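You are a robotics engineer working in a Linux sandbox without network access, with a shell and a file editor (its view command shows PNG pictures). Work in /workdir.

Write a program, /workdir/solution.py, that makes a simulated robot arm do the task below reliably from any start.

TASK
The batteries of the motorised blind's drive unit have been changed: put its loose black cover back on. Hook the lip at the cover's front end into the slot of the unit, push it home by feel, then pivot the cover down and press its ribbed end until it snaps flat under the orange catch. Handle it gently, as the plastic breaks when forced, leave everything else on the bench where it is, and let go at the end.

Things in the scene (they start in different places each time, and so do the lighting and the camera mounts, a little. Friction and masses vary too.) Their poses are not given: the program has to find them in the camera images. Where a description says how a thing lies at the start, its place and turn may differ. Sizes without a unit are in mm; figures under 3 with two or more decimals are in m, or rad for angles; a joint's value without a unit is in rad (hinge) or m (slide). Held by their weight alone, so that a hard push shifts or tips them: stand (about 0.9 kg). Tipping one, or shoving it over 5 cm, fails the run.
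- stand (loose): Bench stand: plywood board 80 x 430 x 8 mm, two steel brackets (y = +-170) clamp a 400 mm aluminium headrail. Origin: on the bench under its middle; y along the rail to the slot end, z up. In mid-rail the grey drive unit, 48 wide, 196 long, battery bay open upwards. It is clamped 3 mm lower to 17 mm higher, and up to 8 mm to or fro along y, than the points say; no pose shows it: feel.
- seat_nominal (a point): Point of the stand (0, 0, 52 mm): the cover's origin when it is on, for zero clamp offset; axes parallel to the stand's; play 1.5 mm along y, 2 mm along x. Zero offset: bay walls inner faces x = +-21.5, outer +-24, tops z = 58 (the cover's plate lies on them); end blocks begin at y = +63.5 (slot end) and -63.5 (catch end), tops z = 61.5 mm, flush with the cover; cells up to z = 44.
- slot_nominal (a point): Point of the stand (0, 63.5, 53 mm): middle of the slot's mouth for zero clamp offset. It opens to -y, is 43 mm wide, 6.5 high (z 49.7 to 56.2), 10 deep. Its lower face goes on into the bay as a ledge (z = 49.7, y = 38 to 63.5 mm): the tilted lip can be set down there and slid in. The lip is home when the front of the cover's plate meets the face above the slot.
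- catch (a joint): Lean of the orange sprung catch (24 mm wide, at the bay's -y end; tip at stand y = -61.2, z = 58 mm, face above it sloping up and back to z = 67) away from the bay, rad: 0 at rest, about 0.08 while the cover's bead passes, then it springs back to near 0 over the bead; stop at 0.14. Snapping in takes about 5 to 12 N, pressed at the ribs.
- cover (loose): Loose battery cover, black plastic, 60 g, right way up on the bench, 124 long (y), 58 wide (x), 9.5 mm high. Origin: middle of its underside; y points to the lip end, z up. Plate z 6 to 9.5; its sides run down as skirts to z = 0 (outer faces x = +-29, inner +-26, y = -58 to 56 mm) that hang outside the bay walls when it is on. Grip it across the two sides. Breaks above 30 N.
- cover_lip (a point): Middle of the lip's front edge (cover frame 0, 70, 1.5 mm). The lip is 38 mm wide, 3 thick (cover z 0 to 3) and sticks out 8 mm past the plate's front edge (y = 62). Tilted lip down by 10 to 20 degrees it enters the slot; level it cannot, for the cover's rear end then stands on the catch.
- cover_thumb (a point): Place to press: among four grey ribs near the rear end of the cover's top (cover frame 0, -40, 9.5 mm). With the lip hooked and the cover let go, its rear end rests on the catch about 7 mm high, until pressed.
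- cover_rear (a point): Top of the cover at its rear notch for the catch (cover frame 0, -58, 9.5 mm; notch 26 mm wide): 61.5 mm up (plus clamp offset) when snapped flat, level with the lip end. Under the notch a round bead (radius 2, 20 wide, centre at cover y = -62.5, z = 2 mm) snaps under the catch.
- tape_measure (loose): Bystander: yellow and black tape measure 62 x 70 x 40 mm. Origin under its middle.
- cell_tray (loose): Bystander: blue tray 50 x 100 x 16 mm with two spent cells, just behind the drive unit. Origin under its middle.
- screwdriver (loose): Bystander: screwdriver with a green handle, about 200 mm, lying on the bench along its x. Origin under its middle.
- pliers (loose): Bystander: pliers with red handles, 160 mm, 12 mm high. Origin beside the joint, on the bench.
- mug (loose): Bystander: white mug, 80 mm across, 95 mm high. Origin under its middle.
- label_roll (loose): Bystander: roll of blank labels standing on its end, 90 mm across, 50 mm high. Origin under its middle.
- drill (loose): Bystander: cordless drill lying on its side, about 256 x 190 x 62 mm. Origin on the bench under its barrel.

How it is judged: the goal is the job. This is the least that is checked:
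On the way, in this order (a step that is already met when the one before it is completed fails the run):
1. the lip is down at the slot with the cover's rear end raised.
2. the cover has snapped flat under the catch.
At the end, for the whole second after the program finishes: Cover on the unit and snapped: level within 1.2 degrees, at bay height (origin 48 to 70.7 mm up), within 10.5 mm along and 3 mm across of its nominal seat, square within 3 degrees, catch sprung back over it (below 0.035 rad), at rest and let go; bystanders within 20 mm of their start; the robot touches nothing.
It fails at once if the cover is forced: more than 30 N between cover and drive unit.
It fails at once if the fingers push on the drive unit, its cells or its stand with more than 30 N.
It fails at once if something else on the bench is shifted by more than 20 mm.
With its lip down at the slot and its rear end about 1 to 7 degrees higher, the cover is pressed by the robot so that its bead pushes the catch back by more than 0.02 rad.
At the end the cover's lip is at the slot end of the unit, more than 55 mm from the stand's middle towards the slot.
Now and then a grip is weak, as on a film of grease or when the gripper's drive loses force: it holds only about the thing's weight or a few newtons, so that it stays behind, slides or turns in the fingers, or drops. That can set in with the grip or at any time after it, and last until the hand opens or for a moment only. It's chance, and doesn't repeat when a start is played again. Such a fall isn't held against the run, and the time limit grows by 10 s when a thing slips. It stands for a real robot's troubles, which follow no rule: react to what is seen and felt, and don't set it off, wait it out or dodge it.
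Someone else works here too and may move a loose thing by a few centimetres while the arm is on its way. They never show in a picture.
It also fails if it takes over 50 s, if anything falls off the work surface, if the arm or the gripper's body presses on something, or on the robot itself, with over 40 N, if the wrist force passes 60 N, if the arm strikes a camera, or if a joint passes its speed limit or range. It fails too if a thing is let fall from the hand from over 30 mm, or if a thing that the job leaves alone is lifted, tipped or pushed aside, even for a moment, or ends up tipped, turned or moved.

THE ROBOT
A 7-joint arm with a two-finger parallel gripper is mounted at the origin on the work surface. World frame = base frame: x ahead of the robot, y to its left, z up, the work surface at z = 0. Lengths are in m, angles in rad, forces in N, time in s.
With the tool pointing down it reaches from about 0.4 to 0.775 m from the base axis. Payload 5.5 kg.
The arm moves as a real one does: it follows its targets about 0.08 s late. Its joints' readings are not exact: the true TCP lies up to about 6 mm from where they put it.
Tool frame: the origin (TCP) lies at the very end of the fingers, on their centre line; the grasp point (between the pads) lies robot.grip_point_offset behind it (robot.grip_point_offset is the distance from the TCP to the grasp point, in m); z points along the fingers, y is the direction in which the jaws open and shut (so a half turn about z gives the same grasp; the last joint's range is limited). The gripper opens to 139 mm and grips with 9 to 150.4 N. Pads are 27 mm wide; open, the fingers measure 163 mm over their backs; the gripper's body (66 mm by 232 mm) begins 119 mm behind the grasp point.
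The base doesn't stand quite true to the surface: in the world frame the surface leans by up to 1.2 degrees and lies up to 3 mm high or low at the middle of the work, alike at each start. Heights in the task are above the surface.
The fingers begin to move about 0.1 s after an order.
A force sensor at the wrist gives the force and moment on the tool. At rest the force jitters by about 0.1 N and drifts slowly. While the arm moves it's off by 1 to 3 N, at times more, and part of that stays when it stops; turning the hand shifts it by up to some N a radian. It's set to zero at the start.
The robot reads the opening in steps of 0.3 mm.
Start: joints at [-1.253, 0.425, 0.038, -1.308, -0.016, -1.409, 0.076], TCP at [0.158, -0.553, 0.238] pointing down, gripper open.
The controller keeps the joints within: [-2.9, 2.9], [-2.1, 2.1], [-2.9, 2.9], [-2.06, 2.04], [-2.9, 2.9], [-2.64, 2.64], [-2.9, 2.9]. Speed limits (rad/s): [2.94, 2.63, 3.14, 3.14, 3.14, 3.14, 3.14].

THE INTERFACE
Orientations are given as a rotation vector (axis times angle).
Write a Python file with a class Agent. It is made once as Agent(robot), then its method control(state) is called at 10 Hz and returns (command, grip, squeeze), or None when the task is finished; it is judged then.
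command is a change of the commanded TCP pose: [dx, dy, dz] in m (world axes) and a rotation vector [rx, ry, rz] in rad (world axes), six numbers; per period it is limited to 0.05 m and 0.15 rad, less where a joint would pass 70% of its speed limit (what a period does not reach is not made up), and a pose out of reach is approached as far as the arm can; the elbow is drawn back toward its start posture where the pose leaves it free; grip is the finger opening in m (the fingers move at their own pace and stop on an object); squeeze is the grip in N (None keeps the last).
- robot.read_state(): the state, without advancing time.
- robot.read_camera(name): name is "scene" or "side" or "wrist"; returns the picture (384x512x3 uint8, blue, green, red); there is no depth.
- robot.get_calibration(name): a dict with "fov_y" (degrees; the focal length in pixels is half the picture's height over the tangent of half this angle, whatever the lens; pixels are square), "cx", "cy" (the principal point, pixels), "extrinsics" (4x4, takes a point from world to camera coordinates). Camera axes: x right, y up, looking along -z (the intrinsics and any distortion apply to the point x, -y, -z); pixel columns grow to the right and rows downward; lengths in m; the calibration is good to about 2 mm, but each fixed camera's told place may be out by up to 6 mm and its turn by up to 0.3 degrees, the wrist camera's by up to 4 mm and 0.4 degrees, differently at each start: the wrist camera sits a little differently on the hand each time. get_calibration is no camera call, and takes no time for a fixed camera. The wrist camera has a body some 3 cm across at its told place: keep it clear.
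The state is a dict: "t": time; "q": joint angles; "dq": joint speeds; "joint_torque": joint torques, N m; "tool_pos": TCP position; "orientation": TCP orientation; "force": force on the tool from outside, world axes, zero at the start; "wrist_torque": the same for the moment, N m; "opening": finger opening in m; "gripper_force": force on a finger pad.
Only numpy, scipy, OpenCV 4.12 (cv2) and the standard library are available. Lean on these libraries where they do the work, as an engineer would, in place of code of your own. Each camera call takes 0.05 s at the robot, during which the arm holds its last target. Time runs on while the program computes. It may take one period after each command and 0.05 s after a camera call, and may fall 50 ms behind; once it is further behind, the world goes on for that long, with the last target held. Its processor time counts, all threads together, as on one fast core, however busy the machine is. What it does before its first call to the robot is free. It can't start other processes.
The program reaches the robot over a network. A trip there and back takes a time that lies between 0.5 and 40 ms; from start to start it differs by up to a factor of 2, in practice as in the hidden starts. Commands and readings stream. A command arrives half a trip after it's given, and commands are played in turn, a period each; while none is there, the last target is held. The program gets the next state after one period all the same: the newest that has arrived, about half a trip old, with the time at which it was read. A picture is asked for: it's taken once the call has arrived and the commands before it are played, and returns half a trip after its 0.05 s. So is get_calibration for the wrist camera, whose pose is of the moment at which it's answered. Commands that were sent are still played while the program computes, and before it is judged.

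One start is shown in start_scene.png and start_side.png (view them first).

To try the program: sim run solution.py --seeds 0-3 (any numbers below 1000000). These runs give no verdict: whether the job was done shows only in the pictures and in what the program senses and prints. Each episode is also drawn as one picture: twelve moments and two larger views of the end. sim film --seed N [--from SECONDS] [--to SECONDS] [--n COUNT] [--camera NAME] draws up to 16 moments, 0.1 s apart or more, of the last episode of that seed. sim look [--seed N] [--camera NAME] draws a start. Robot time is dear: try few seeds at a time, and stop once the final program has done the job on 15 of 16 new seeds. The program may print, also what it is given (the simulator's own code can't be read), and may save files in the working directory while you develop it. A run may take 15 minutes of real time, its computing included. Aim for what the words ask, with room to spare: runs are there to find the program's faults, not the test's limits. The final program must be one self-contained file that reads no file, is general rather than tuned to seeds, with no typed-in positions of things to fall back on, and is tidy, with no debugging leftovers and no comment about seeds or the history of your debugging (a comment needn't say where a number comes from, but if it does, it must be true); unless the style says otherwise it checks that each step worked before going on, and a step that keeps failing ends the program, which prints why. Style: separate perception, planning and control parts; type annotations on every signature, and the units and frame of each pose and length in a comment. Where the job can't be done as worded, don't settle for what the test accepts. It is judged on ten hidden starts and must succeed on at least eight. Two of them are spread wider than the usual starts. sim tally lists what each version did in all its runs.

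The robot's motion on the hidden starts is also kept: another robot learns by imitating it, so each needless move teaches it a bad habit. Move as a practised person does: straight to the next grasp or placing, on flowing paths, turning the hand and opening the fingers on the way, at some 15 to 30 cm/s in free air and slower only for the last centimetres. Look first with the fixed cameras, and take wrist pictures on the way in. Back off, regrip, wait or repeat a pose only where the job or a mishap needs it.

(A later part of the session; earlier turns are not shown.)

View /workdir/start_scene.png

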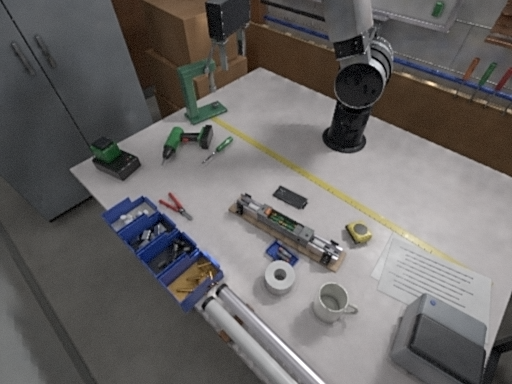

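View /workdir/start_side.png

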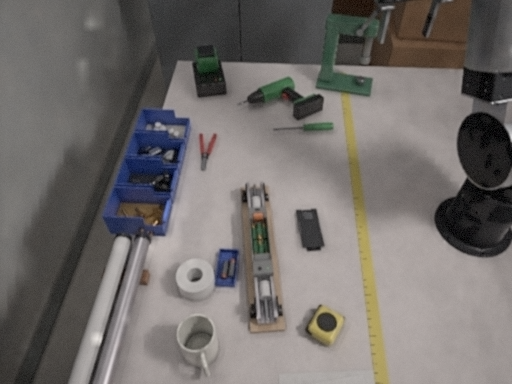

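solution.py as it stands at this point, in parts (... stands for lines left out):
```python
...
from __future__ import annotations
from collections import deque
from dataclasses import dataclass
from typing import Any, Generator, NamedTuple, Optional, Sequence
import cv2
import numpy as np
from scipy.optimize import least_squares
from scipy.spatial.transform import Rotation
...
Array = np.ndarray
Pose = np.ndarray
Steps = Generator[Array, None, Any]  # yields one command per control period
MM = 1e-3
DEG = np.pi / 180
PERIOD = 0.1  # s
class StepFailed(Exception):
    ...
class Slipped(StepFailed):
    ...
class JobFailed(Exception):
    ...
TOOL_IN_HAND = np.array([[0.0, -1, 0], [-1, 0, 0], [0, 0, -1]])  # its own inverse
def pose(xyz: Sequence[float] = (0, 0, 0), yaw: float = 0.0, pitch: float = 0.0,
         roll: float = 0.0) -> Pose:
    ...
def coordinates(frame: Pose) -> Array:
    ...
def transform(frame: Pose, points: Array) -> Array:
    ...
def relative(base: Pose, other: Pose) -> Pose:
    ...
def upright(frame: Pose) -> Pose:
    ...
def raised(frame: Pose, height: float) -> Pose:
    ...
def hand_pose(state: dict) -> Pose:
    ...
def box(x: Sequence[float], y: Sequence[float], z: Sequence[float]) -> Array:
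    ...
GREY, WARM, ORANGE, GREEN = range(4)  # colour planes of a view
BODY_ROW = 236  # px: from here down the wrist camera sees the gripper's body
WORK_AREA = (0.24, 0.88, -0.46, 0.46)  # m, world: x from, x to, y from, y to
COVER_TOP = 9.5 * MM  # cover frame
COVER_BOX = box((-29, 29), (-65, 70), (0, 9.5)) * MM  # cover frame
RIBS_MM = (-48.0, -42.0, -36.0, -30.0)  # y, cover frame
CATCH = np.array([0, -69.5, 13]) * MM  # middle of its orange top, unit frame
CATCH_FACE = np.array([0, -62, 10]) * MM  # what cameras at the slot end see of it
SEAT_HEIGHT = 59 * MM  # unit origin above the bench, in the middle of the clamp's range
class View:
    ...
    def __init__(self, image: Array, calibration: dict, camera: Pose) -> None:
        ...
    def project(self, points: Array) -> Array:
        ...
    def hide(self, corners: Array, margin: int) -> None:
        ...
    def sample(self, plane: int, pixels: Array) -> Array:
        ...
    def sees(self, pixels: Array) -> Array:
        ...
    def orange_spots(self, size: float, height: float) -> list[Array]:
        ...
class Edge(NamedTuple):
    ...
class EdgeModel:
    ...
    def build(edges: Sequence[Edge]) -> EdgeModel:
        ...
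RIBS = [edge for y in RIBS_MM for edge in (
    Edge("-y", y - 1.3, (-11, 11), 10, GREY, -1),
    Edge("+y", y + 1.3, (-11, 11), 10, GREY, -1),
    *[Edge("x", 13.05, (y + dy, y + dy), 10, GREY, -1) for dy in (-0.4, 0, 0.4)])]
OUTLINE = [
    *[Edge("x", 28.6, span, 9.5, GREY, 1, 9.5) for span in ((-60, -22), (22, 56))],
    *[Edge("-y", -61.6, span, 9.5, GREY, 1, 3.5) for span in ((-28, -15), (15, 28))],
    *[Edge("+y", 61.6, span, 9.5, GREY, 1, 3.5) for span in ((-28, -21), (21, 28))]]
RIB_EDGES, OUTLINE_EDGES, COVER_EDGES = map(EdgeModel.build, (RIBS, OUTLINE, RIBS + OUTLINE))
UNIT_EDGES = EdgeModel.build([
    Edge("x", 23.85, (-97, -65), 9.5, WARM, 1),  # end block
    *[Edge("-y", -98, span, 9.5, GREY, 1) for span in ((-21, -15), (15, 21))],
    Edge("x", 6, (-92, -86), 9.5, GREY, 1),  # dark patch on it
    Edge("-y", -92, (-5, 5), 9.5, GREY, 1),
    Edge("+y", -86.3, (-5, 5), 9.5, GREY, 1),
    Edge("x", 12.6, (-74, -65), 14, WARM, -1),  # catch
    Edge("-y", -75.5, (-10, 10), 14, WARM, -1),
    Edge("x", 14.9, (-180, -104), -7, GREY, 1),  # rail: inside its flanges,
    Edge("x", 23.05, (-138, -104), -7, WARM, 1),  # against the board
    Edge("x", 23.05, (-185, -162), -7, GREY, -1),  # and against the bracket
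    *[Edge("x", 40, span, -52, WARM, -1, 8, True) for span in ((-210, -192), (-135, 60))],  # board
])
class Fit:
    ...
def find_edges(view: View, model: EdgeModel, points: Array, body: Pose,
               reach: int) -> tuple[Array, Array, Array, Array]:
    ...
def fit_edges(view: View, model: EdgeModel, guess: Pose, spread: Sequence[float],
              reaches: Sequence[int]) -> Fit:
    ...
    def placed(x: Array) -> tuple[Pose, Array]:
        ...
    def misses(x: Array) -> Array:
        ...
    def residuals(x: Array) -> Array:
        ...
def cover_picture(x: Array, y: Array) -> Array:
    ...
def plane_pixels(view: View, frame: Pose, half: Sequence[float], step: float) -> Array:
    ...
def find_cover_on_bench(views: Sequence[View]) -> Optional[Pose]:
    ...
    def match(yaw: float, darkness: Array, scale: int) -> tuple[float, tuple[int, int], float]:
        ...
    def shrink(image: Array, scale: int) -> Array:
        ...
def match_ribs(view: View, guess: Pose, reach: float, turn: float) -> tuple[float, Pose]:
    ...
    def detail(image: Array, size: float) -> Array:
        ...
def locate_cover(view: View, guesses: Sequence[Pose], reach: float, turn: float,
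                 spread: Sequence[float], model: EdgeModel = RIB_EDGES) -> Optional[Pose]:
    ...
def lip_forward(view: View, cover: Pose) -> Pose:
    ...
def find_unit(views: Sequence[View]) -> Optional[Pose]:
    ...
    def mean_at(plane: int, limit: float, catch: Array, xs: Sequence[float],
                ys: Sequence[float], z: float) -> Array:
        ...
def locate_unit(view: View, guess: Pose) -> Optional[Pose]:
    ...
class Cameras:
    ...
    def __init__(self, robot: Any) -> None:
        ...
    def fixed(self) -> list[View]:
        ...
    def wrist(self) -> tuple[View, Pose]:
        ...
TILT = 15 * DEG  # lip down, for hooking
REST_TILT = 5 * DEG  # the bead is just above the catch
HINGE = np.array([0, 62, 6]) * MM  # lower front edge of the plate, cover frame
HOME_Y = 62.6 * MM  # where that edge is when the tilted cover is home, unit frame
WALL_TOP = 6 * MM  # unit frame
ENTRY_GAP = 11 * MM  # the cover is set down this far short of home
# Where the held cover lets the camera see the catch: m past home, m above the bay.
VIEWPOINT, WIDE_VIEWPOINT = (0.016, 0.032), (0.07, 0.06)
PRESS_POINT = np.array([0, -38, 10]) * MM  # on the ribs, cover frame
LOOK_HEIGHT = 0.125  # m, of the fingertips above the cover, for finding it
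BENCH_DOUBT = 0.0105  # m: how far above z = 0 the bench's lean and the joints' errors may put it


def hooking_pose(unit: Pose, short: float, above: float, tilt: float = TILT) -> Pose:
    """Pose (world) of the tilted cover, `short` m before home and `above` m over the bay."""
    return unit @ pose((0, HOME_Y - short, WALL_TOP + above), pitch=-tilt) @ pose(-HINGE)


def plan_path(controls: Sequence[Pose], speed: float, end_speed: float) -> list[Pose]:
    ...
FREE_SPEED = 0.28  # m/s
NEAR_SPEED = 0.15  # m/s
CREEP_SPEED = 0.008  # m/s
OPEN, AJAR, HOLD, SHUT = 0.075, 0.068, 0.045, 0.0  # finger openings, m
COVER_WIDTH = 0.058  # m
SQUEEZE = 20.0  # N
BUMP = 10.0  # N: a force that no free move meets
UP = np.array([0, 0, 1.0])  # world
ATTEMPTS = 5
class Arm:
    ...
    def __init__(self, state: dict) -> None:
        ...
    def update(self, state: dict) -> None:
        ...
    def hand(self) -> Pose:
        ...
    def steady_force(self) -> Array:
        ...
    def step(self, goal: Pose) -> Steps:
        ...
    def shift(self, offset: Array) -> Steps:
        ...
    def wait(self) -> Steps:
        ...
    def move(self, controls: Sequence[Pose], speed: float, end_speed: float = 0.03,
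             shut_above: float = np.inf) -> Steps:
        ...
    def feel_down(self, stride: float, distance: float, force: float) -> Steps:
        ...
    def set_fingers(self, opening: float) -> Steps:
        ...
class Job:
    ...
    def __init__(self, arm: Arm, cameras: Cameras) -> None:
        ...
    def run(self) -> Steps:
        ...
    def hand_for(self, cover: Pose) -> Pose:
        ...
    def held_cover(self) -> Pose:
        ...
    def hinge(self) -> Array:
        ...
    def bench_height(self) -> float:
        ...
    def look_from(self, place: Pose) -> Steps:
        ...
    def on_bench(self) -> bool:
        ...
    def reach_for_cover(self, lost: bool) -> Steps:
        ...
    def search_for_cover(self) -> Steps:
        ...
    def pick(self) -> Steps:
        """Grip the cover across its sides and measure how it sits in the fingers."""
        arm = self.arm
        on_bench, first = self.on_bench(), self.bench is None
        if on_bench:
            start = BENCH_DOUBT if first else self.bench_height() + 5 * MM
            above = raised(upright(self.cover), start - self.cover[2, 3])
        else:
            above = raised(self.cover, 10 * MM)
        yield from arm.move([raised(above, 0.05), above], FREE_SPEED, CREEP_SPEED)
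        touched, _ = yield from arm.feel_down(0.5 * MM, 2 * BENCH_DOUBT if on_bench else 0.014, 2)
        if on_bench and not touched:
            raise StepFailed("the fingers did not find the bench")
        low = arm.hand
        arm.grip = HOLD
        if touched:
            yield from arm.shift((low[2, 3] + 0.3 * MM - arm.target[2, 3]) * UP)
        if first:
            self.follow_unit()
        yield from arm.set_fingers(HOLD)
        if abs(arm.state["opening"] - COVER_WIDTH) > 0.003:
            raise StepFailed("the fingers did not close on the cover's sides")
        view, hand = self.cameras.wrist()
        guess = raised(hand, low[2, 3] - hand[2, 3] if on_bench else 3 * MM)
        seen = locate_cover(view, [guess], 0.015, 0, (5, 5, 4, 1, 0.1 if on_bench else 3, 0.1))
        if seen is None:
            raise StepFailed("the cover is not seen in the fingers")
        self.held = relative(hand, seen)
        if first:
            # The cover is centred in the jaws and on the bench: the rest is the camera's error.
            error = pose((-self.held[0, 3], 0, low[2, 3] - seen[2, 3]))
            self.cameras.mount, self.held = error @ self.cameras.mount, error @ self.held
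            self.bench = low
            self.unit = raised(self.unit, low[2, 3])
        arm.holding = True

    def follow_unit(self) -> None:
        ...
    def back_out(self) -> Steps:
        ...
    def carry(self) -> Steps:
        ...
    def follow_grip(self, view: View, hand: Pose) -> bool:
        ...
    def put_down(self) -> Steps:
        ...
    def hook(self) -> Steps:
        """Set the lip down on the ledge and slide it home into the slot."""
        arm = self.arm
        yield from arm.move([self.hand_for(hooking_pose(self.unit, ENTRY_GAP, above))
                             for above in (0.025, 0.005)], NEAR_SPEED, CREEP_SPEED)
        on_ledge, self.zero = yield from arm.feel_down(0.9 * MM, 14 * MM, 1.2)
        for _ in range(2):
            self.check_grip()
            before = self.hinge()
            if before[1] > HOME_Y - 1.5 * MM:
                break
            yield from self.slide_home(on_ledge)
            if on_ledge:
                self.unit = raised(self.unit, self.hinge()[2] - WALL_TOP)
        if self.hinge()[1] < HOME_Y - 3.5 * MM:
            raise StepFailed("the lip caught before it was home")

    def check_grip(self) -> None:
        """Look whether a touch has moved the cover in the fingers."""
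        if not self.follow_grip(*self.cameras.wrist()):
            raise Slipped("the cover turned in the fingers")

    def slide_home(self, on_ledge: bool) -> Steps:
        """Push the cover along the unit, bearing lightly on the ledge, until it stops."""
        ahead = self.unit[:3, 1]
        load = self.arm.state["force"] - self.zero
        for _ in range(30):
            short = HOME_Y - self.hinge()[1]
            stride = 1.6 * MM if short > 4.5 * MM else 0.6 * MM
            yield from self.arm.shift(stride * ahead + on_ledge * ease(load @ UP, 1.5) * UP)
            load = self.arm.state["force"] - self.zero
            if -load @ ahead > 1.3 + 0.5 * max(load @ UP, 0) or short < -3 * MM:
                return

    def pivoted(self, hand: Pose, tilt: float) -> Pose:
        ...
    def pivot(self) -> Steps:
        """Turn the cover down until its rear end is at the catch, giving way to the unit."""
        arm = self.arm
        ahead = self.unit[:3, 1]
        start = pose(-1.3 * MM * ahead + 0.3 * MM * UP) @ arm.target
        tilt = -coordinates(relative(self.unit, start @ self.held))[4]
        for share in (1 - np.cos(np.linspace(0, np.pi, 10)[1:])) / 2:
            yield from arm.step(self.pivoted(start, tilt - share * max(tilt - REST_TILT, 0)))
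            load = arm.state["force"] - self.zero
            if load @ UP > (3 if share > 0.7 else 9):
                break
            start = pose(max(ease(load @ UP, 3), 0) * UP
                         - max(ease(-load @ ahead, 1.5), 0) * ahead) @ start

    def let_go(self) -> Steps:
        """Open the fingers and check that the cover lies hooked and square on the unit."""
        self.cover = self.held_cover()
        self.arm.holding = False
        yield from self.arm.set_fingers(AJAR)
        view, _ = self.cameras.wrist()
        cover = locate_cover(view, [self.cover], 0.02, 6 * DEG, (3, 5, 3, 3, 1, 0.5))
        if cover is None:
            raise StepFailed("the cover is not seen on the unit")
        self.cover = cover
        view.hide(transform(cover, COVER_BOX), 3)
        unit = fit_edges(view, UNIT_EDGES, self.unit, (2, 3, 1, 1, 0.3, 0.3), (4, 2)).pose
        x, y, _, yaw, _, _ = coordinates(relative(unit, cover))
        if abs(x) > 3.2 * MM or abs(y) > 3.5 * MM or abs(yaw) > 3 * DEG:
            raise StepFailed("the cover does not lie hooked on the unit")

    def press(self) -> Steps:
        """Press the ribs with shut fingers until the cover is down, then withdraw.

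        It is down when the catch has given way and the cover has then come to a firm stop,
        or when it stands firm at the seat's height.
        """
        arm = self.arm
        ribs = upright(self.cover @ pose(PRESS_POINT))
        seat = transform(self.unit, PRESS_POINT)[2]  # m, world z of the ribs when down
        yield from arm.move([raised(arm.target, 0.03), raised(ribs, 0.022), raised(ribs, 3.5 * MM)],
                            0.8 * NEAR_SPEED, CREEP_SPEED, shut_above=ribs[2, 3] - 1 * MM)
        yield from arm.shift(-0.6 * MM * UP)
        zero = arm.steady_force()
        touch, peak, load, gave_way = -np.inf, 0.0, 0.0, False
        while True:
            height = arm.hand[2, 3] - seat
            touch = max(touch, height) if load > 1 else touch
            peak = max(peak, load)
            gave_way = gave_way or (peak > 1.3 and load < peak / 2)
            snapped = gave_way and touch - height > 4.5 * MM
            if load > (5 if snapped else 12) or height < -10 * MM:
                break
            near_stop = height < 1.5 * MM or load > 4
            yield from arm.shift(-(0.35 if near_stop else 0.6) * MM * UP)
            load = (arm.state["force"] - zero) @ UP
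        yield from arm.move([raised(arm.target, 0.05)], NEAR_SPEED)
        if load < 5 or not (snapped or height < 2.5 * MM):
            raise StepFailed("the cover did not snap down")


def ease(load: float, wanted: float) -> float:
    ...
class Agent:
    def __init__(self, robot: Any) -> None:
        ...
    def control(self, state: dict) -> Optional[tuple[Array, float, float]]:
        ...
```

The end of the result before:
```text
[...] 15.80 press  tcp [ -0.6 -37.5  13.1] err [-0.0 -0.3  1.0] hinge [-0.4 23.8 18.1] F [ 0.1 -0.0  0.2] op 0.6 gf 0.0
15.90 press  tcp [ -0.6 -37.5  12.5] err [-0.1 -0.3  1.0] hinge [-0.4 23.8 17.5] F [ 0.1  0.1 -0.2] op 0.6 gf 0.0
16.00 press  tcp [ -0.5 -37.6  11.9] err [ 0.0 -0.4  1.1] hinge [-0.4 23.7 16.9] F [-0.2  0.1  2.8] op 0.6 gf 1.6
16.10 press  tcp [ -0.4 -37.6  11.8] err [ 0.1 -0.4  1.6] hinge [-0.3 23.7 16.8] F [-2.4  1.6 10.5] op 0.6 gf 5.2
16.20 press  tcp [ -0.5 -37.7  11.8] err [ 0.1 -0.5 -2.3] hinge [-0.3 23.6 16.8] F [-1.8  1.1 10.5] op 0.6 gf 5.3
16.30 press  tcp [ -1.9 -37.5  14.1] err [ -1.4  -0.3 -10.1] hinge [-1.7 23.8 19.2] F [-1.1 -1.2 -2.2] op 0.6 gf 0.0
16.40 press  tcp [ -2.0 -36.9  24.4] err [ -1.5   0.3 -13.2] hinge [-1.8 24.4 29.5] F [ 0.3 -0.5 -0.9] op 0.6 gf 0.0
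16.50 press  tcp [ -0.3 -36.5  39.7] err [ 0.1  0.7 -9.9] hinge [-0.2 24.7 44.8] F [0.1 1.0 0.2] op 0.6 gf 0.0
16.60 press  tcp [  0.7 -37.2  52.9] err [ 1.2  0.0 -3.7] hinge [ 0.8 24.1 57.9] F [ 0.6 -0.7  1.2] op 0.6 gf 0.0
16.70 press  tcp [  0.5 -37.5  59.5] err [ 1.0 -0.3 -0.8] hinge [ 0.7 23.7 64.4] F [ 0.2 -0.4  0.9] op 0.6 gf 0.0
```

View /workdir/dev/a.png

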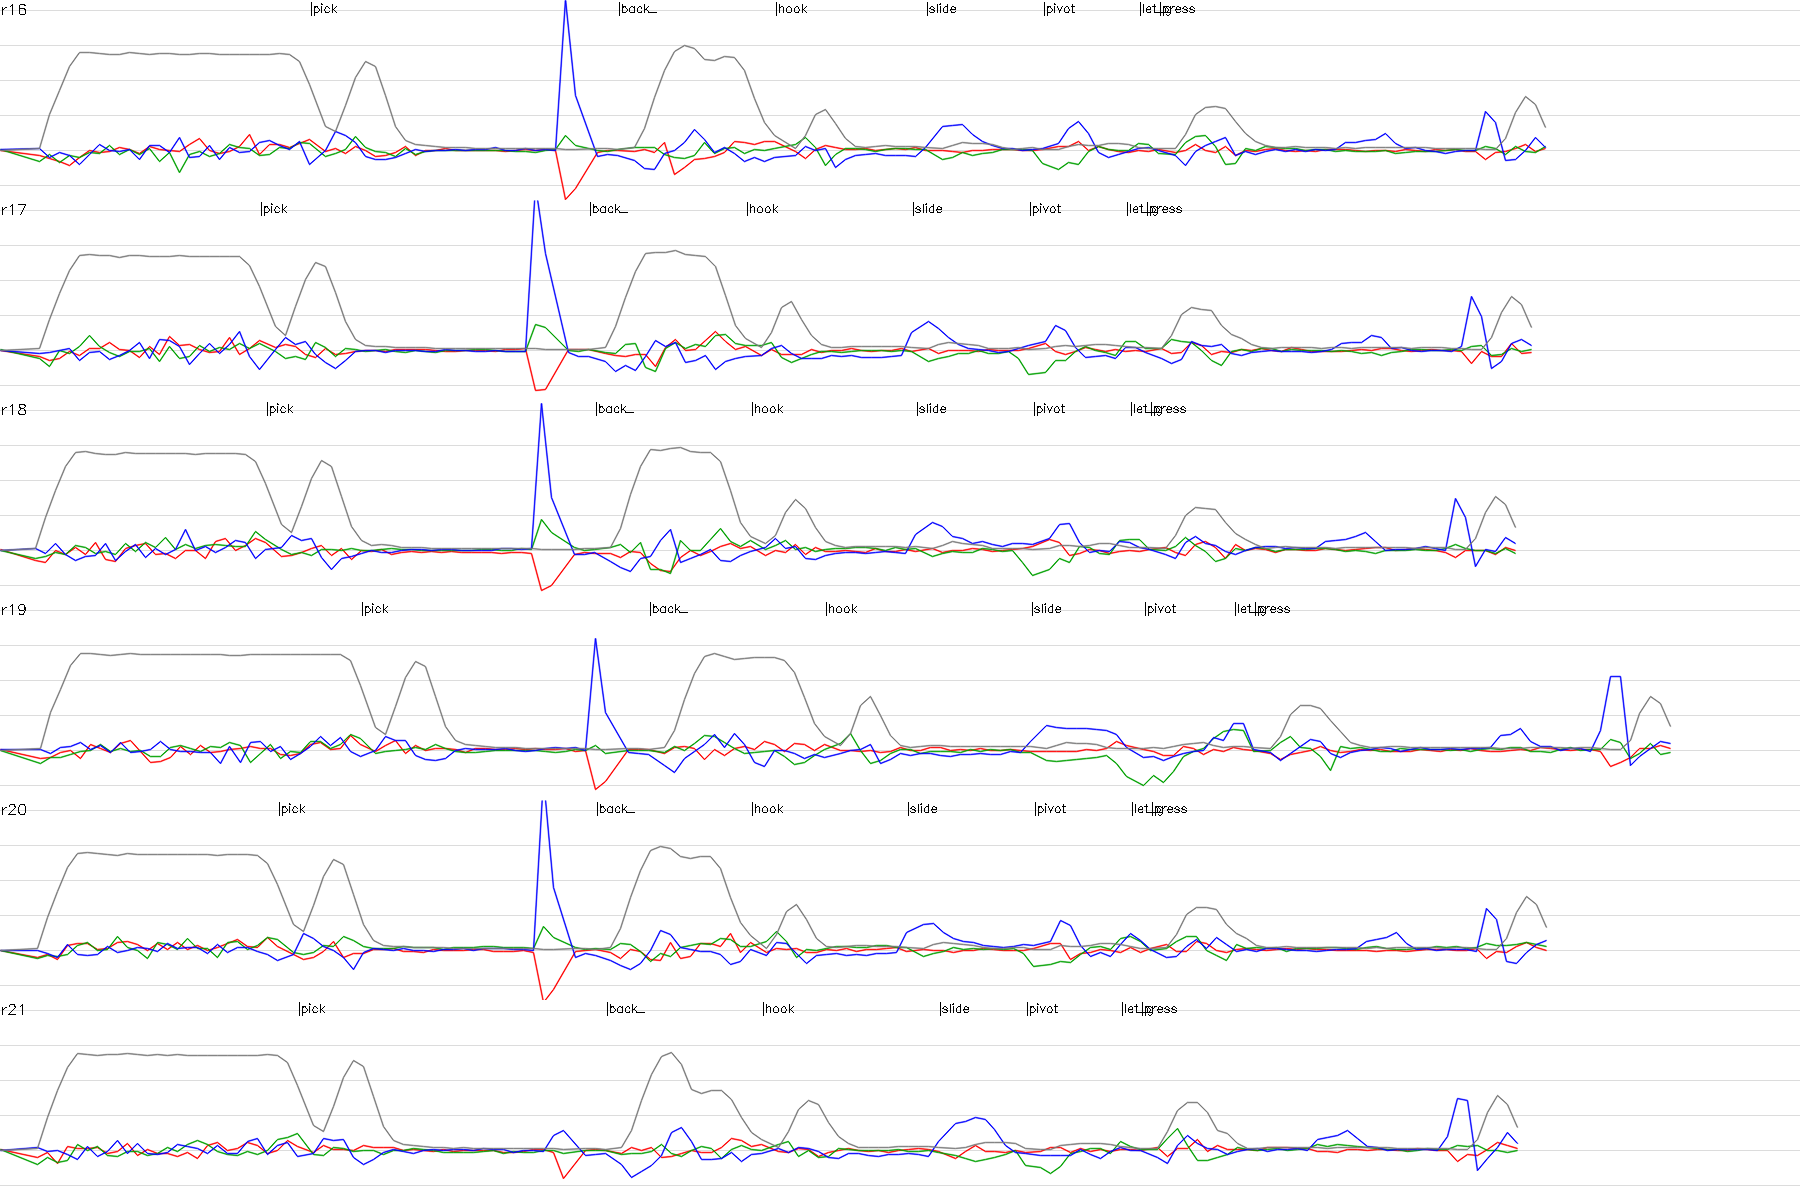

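```bash
cd /workdir; cat > dev/ed.py <<'E'
s=open('/workdir/solution.py').read()
def cut(a,b,new):
    global s
    i=s.index(a); j=s.index(b,i); s=s[:i]+new+s[j:]
def rep(a,b):
    global s
    assert a in s,a
    s=s.replace(a,b)
def save(): open('/workdir/solution.py','w').write(s)
E
python3 - <<'E'
exec(open('dev/ed.py').read())
rep("BENCH_DOUBT = 0.0105  # m: how far above z = 0 the bench's lean and the joints' errors may put it\n","")
cut("        if on_bench:\n            start","        yield from arm.move([raised(above",'''        if on_bench:
            above = raised(upright(self.cover), 5.5 * MM if first else
                           self.bench_height() + 4.5 * MM - self.cover[2, 3])
        else:
            above = raised(self.cover, 10 * MM)
''')
rep("2 * BENCH_DOUBT if on_bench else 0.014","0.018 if on_bench else 0.014")
cut("        for _ in range(2):\n            self.check_grip()","        if self.hinge()[1] < HOME_Y - 3.5",'''        self.check_grip()
        yield from self.slide_home(on_ledge)
        if self.check_grip():
            yield from self.slide_home(on_ledge)
        if on_ledge:
            self.unit = raised(self.unit, self.hinge()[2] - WALL_TOP)
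''')
cut("    def check_grip","    def slide_home",'''    def check_grip(self) -> bool:
        """Look whether a touch has moved the cover in the fingers, and allow for it."""
        before = self.held
        if not self.follow_grip(*self.cameras.wrist()):
            raise Slipped("the cover turned in the fingers")
        return self.held is not before

''')
cut("        ahead = self.unit[:3, 1]\n        start = pose(-1.3","    def let_go",'''        start = raised(arm.target, 0.3 * MM)
        tilt = -coordinates(relative(self.unit, start @ self.held))[4]
        for share in (1 - np.cos(np.linspace(0, np.pi, 10)[1:])) / 2:
            # Easing off the face keeps the arm's lag from shoving the stand.
            relief = pose((share - 1.8) * MM * self.unit[:3, 1])
            goal = self.pivoted(start, tilt - share * max(tilt - REST_TILT, 0))
            yield from arm.step(relief @ goal)
            load = (arm.state["force"] - self.zero) @ UP
            if load > (3 if share > 0.7 else 9):
                break
            start = raised(start, max(ease(load, 3), 0))

''')
rep("raised(ribs, 0.022), raised(ribs, 3.5 * MM)]","raised(ribs, 0.02), raised(ribs, 1.5 * MM)]")
rep("shut_above=ribs[2, 3] - 1 * MM","shut_above=ribs[2, 3] - 2 * MM")
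save()
E
cat > dev/inj.py <<'E'

_ct3=Agent.control; _I=dict(n=0,t0=None,done=False)
def _ct4(self,st):
    r=_ct3(self,st)
    if r is None: return r
    j=self.job
    if not _I['done'] and self.arm.holding and _WHEN(j,st):
        _I['done']=True;_I['n']=3;print('INJECT %.1f'%st['t'],j.hinge()*1e3)
    if _I['n']>0:
        _I['n']-=1; return r[0],.07,r[2]
    return r
Agent.control=_ct4
E
inj(){ (cat dev/inj.py; echo "_WHEN=lambda j,st: $2") > dev/i$1.py; cat solution.py dev/tail.py dev/i$1.py > dev_run$1.py; sim run dev_run$1.py --seeds $1 | grep -v -E "back_out|slide_home|look_from" | cut -c1-230; }
inj 11 "True"; inj 12 "abs(j.hinge()[0])<.012"; inj 13 "_S['phase']=='slide_home' and j.hinge()[1]>.053"; inj 14 "j.hinge()[2]>.02"
```

```text
seed 11: ran (19.99 s, 0.32 s of it while the program computed)
  peaks (forces smoothed over 0.04 s; joint_speed as a share of its limit): {'wrist_N': 27.06, 'joint_speed': 0.27}
  printed:
      0.0 find_unit [592.58 -18.56  59.    -0.     0.     0.  ] cpu 0.008
      0.0 find_cover_on_bench [437.  87.   0.   0.   0.   0.] cpu 0.139
    0.0 reach_for_cover
          ribs 0.88  3.2 locate_cover [434.39  93.51   3.67  -0.05  -0.04  -0.02] cpu 0.020
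    3.2 pick
      5.5 find_unit [592.58 -20.41  59.    -0.     0.     0.  ] cpu 0.016
          ribs 0.85  6.0 locate_cover [433.35  92.35   3.07  -0.2   -0.06  -0.03] cpu 0.004
    6.0 carry held [ 0.   -0.7  -1.03 -0.13  0.   -0.  ] bench 4.503433859054643 mount [-16.04 -71.36 242.58]
    INJECT 6.0 [-157.66  172.89  -53.05]
    Attempt 1: the cover slipped out of the fingers
    6.2 reach_for_cover
    6.2 search_for_cover
          ribs 0.90      ribs 0.74      ribs 0.48  7.2 locate_cover [431.42  92.29   7.9    0.48  -0.09   1.7 ] cpu 0.136
    7.2 pick
          ribs 0.95  10.0 locate_cover [433.31  92.02   4.99  -0.32  -0.08  -0.01] cpu 0.004
    10.0 carry held [-0.14 -0.1  -0.26  0.14 -0.   -0.  ] bench 4.503433859054643 mount [-16.04 -71.36 242.58]
          ribs 0.93  11.5 locate_cover [592.56  -1.28 112.82  -0.08 -15.01  -0.1 ] cpu 0.008
      11.5 locate_unit [594.36 -17.71  61.64  -0.93  -0.04  -0.09] cpu 0.012
    11.5 hook
          ribs 0.94  13.0 locate_cover [594.3  -28.12  77.3   -1.05 -15.12  -0.11] cpu 0.008
          ribs 0.95  14.1 locate_cover [594.1  -16.87  78.21  -0.93 -15.15  -0.05] cpu 0.004
    14.1 pivot unit [594.36 -17.71  61.88  -0.93  -0.04  -0.09] short 0.3
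    15.0 let_go
          ribs 0.87  15.2 locate_cover [594.59 -17.83  66.41  -1.31  -5.02  -0.11] cpu 0.008
    15.2 press rel [ 0.23 -0.12  4.53 -0.38 -4.98 -0.03]
    saved r22
seed 11 drawn, picture: /workdir/pics/film_36_11.png
1 run
seed 12: ran (50.41 s, 0.9 s of it while the program computed)
  peaks (forces smoothed over 0.04 s; joint_speed as a share of its limit): {'wrist_N': 27.8, 'joint_speed': 0.35}
  printed:
      0.0 find_unit [651.73  61.04  59.     5.     0.     0.  ] cpu 0.024
      0.0 find_cover_on_bench [518.  99.   0.   8.   0.   0.] cpu 0.136
    0.0 reach_for_cover
          ribs 0.79  3.3 locate_cover [524.2   93.93   3.79   7.32  -0.04  -0.02] cpu 0.020
    3.3 pick
      5.5 find_unit [656.41  61.04  59.     7.     0.     0.  ] cpu 0.020
          ribs 0.82  6.0 locate_cover [525.26  93.4    8.77   7.43  -0.07  -0.03] cpu 0.004
    6.0 carry held [ 0.   -0.19 -1.06  0.12 -0.   -0.  ] bench 4.824956073445715 mount [-18.09 -71.34 237.21]
    INJECT 7.1 [-11.64  82.68  38.53]
    Attempt 1: the cover slipped out of the fingers
    7.3 reach_for_cover
    7.3 search_for_cover
          ribs 0.86      ribs 0.68      ribs 0.36  8.3 locate_cover [645.28  75.68  76.99   4.94   1.51   1.3 ] cpu 0.132
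    8.3 pick
    Attempt 2: the fingers did not close on the cover's sides
    12.8 reach_for_cover
    12.8 search_for_cover
          ribs 0.88      ribs 0.73      ribs 0.39  13.9 locate_cover [649.1   75.16  75.15   4.29   2.3    1.78] cpu 0.132
    13.9 pick
          ribs 0.83  18.3 locate_cover [649.69  75.22  72.62   4.34   3.48  -2.88] cpu 0.004
    18.3 carry held [ 0.08  0.37 -1.06 -0.27  0.48  0.  ] bench 4.824956073445715 mount [-18.09 -71.34 237.21]
          ribs 0.94  19.3 locate_cover [650.02  78.72 111.01   5.32 -14.94   0.06] cpu 0.008
      19.3 locate_unit [659.15  58.35  68.11   6.44  -0.09  -0.23] cpu 0.012
    19.3 hook
          ribs 0.91  20.7 locate_cover [660.36  47.45  80.11   6.57 -15.2   -0.19] cpu 0.008
          ribs 0.91      ribs 0.93      ribs 0.95      ribs 0.81      ribs 0.70  20.7 locate_cover [660.2   49.76  84.7    6.59  -7.34  -0.67] cpu 0.012
          ribs 0.95  21.8 locate_cover [658.78  59.84  84.93   6.69  -7.33  -0.65] cpu 0.008
    21.8 pivot unit [659.15  58.35  76.91   6.44  -0.09  -0.23] short -1.2
    22.8 let_go
          ribs 0.84  23.0 locate_cover [658.67  58.34  73.76   6.18  -4.51  -0.66] cpu 0.008
    23.0 press rel [-0.49  0.06 -3.14 -0.25 -4.42 -0.43]
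    Attempt 3: the cover did not snap down
    28.1 reach_for_cover
    28.1 search_for_cover
          ribs 0.71      ribs 0.74      ribs 0.43  29.3 locate_cover [659.02  59.12  68.12   6.55   1.44   0.53] cpu 0.132
    29.3 pick
          ribs 0.72  33.8 locate_cover [658.36  57.63  67.19   6.65  -0.03   3.74] cpu 0.004
    33.8 carry held [-0.64 -1.22  2.78  0.26 -2.47 -0.  ] bench 4.824956073445715 mount [-18.09 -71.34 237.21]
          ribs 0.63  34.8 locate_cover [659.63  83.18 113.1    7.38 -15.04  -0.07] cpu 0.008
          ribs 0.63      ribs 0.61      ribs 0.60      ribs 0.75      ribs 0.66  34.8 locate_cover [657.86  74.59 126.08   6.3  -36.41  -1.72] cpu 0.012
    34.8 put_down
    Attempt 4: the cover turned in the fingers
    38.0 reach_for_cover
    38.0 search_for_cover
          ribs 0.83      ribs 0.63      ribs 0.44  39.0 locate_cover [524.62  91.31   9.32   7.04   1.35   1.07] cpu 0.136
    39.0 pick
          ribs 0.92  41.8 locate_cover [523.79  91.13   4.24   7.38  -0.08   0.06] cpu 0.008
    41.8 carry held [-0.24 -0.09 -0.68  0.28 -0.    0.  ] bench 4.824956073445715 mount [-18.09 -71.34 237.21]
          ribs 0.94  43.1 locate_cover [656.84  74.96 126.12   6.48 -15.1   -0.25] cpu 0.008
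      43.1 locate_unit [659.16  58.26  67.55   6.46  -0.1   -0.16] cpu 0.012
    43.1 hook
          ribs 0.93  44.7 locate_cover [660.31  48.09  82.91   6.53 -15.19  -0.14] cpu 0.004
          ribs 0.92  45.9 locate_cover [659.14  58.25  82.54   6.35 -15.22  -0.17] cpu 0.004
    45.9 pivot unit [659.16  58.26  66.84   6.46  -0.1   -0.16] short 0.9
    46.8 let_go
          ribs 0.79  47.0 locate_cover [659.31  57.56  71.87   6.24  -5.09  -0.13] cpu 0.008
    47.0 press rel [ 0.08 -0.72  5.03 -0.21 -5.    0.03]
    saved r23
seed 12 drawn, picture: /workdir/pics/film_37_12.png
1 run
seed 13: ran (23.82 s, 0.4 s of it while the program computed)
  peaks (forces smoothed over 0.04 s; joint_speed as a share of its limit): {'wrist_N': 24.38, 'joint_speed': 0.39}; upsets: ['cover was moved 32 mm at 2.1 s']
  printed:
      0.0 find_unit [597.43  -1.74  59.    12.     0.     0.  ] cpu 0.036
      0.0 find_cover_on_bench [476. -36.   0.  24.   0.   0.] cpu 0.136
    0.0 reach_for_cover
          ribs 0.91  2.9 locate_cover [465.48 -65.68   1.27  24.85  -0.02  -0.  ] cpu 0.016
    2.9 pick
      5.0 find_unit [597.43  -1.74  59.    12.     0.     0.  ] cpu 0.040
          ribs 0.94  5.4 locate_cover [463.42 -66.36   6.96  24.73  -0.09  -0.02] cpu 0.004
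    5.4 carry held [ 0.    0.79 -0.95 -0.1  -0.    0.  ] bench 3.505831500914486 mount [-15.19 -71.37 237.68]
          ribs 0.96  6.8 locate_cover [593.75  15.28 110.59  12.13 -14.98   0.  ] cpu 0.008
      6.8 locate_unit [603.74  -5.74  59.82  11.11  -0.21  -0.11] cpu 0.020
    6.8 hook
          ribs 0.95  8.4 locate_cover [605.83 -16.43  72.72  11.14 -15.29  -0.1 ] cpu 0.008
          ribs 0.95      ribs 0.85      ribs 0.90      ribs 0.81      ribs 0.75  8.4 locate_cover [605.69 -16.39  73.99  11.09 -15.62   0.07] cpu 0.008
    INJECT 8.8 [ 0.13 53.99  2.99]
    Attempt 1: the cover slipped out of the fingers
    9.0 reach_for_cover
    9.0 search_for_cover
          ribs 0.82      ribs 0.70      ribs 0.42  10.1 locate_cover [603.44  -9.79  70.32  11.26   0.55   0.82] cpu 0.132
    10.1 pick
          ribs 0.73  14.5 locate_cover [603.2   -9.01  67.16  11.44   0.21  -0.13] cpu 0.008
    14.5 carry held [-0.    1.46 -5.25  0.26 -0.7   0.  ] bench 3.505831500914486 mount [-15.19 -71.37 237.68]
          ribs 0.90  15.5 locate_cover [600.5   13.43 109.05  11.06 -15.17  -0.19] cpu 0.004
          ribs 0.90      ribs 0.91      ribs 0.90      ribs 0.76      ribs 0.75  15.5 locate_cover [601.26   9.47 108.34  10.22 -26.77  -0.48] cpu 0.012
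      15.5 locate_unit [603.62  -5.36  61.44  11.17  -0.14  -0.06] cpu 0.024
    15.5 hook
          ribs 0.79  17.7 locate_cover [605.75 -15.5   67.1   11.32 -15.22  -0.02] cpu 0.004
          ribs 0.79      ribs 0.63      ribs 0.76      ribs 0.36      ribs 0.80  17.7 locate_cover [605.4  -16.14  73.6   11.09 -14.98  -0.4 ] cpu 0.016
          ribs 0.80  18.5 locate_cover [603.61  -5.98  67.27  11.34 -14.97  -0.3 ] cpu 0.008
          ribs 0.80      ribs 0.72      ribs 0.70      ribs 0.42      ribs 0.76  18.5 locate_cover [603.16  -6.82  73.36  11.36 -15.26  -0.8 ] cpu 0.008
    18.6 pivot unit [603.62  -5.36  57.09  11.17  -0.14  -0.06] short 2.5
    19.6 let_go
          ribs 0.86  19.8 locate_cover [603.73  -5.87  59.16  11.3   -4.75  -0.74] cpu 0.008
    19.8 press rel [ 0.02 -0.53  2.06  0.13 -4.61 -0.68]
    saved r24
seed 13 drawn, picture: /workdir/pics/film_38_13.png
1 run
seed 14: ran (16.45 s, 1.34 s of it while the program computed)
  peaks (forces smoothed over 0.04 s; joint_speed as a share of its limit): {'wrist_N': 23.59, 'joint_speed': 0.34}
  printed:
      0.0 find_unit [636.27 -27.15  59.     8.     0.     0.  ] cpu 0.028
      0.0 find_cover_on_bench [518.  54.   0.   4.   0.   0.] cpu 0.132
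    0.0 reach_for_cover
          ribs 0.87  3.2 locate_cover [523.09  55.38   4.13   3.36  -0.05  -0.03] cpu 0.020
    3.2 pick
      5.7 find_unit None cpu 0.024
          ribs 0.89  6.1 locate_cover [522.78  55.05   6.12   3.81  -0.07  -0.03] cpu 0.007
    6.1 carry held [ 0.    0.13 -1.03  0.46 -0.   -0.  ] bench 4.485706956246626 mount [-16.7  -71.36 239.48]
    INJECT 6.8 [-86.43 151.96  40.99]
    Attempt 1: the cover slipped out of the fingers
    7.0 reach_for_cover
    7.0 search_for_cover
          ribs 0.40      ribs 0.33      ribs 0.25  7.9 locate_cover None cpu 0.140
      7.9 find_cover_on_bench [ 536.   33.    0. -176.    0.    0.] cpu 0.136
          ribs 0.29  11.4 locate_cover None cpu 0.023
    Attempt 2: the cover is not seen right way up under the hand
    11.4 reach_for_cover
    11.4 search_for_cover
          ribs 0.33      ribs 0.41      ribs 0.43  11.7 locate_cover None cpu 0.140
      11.7 find_cover_on_bench [ 539.   33.    0. -176.    0.    0.] cpu 0.132
          ribs 0.27  12.3 locate_cover None cpu 0.020
    Attempt 3: the cover is not seen right way up under the hand
    12.3 reach_for_cover
    12.3 search_for_cover
          ribs 0.32      ribs 0.39      ribs 0.47  12.6 locate_cover None cpu 0.136
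      12.6 find_cover_on_bench [ 536.   33.    0. -176.    0.    0.] cpu 0.132
          ribs 0.26  13.1 locate_cover None cpu 0.020
    Attempt 4: the cover is not seen right way up under the hand
    13.1 reach_for_cover
    13.1 search_for_cover
          ribs 0.33      ribs 0.37      ribs 0.44  13.4 locate_cover None cpu 0.132
      13.4 find_cover_on_bench [ 539.   33.    0. -176.    0.    0.] cpu 0.132
          ribs 0.29  14.0 locate_cover [ 542.     29.28   18.63 -175.89    0.06   -0.09] cpu 0.020
    14.0 pick
    Attempt 5: the hand ran into something
    Stopped: the cover is not on after 5 attempts
    saved r25
seed 14 drawn, picture: /workdir/pics/film_39_14.png
1 run
```

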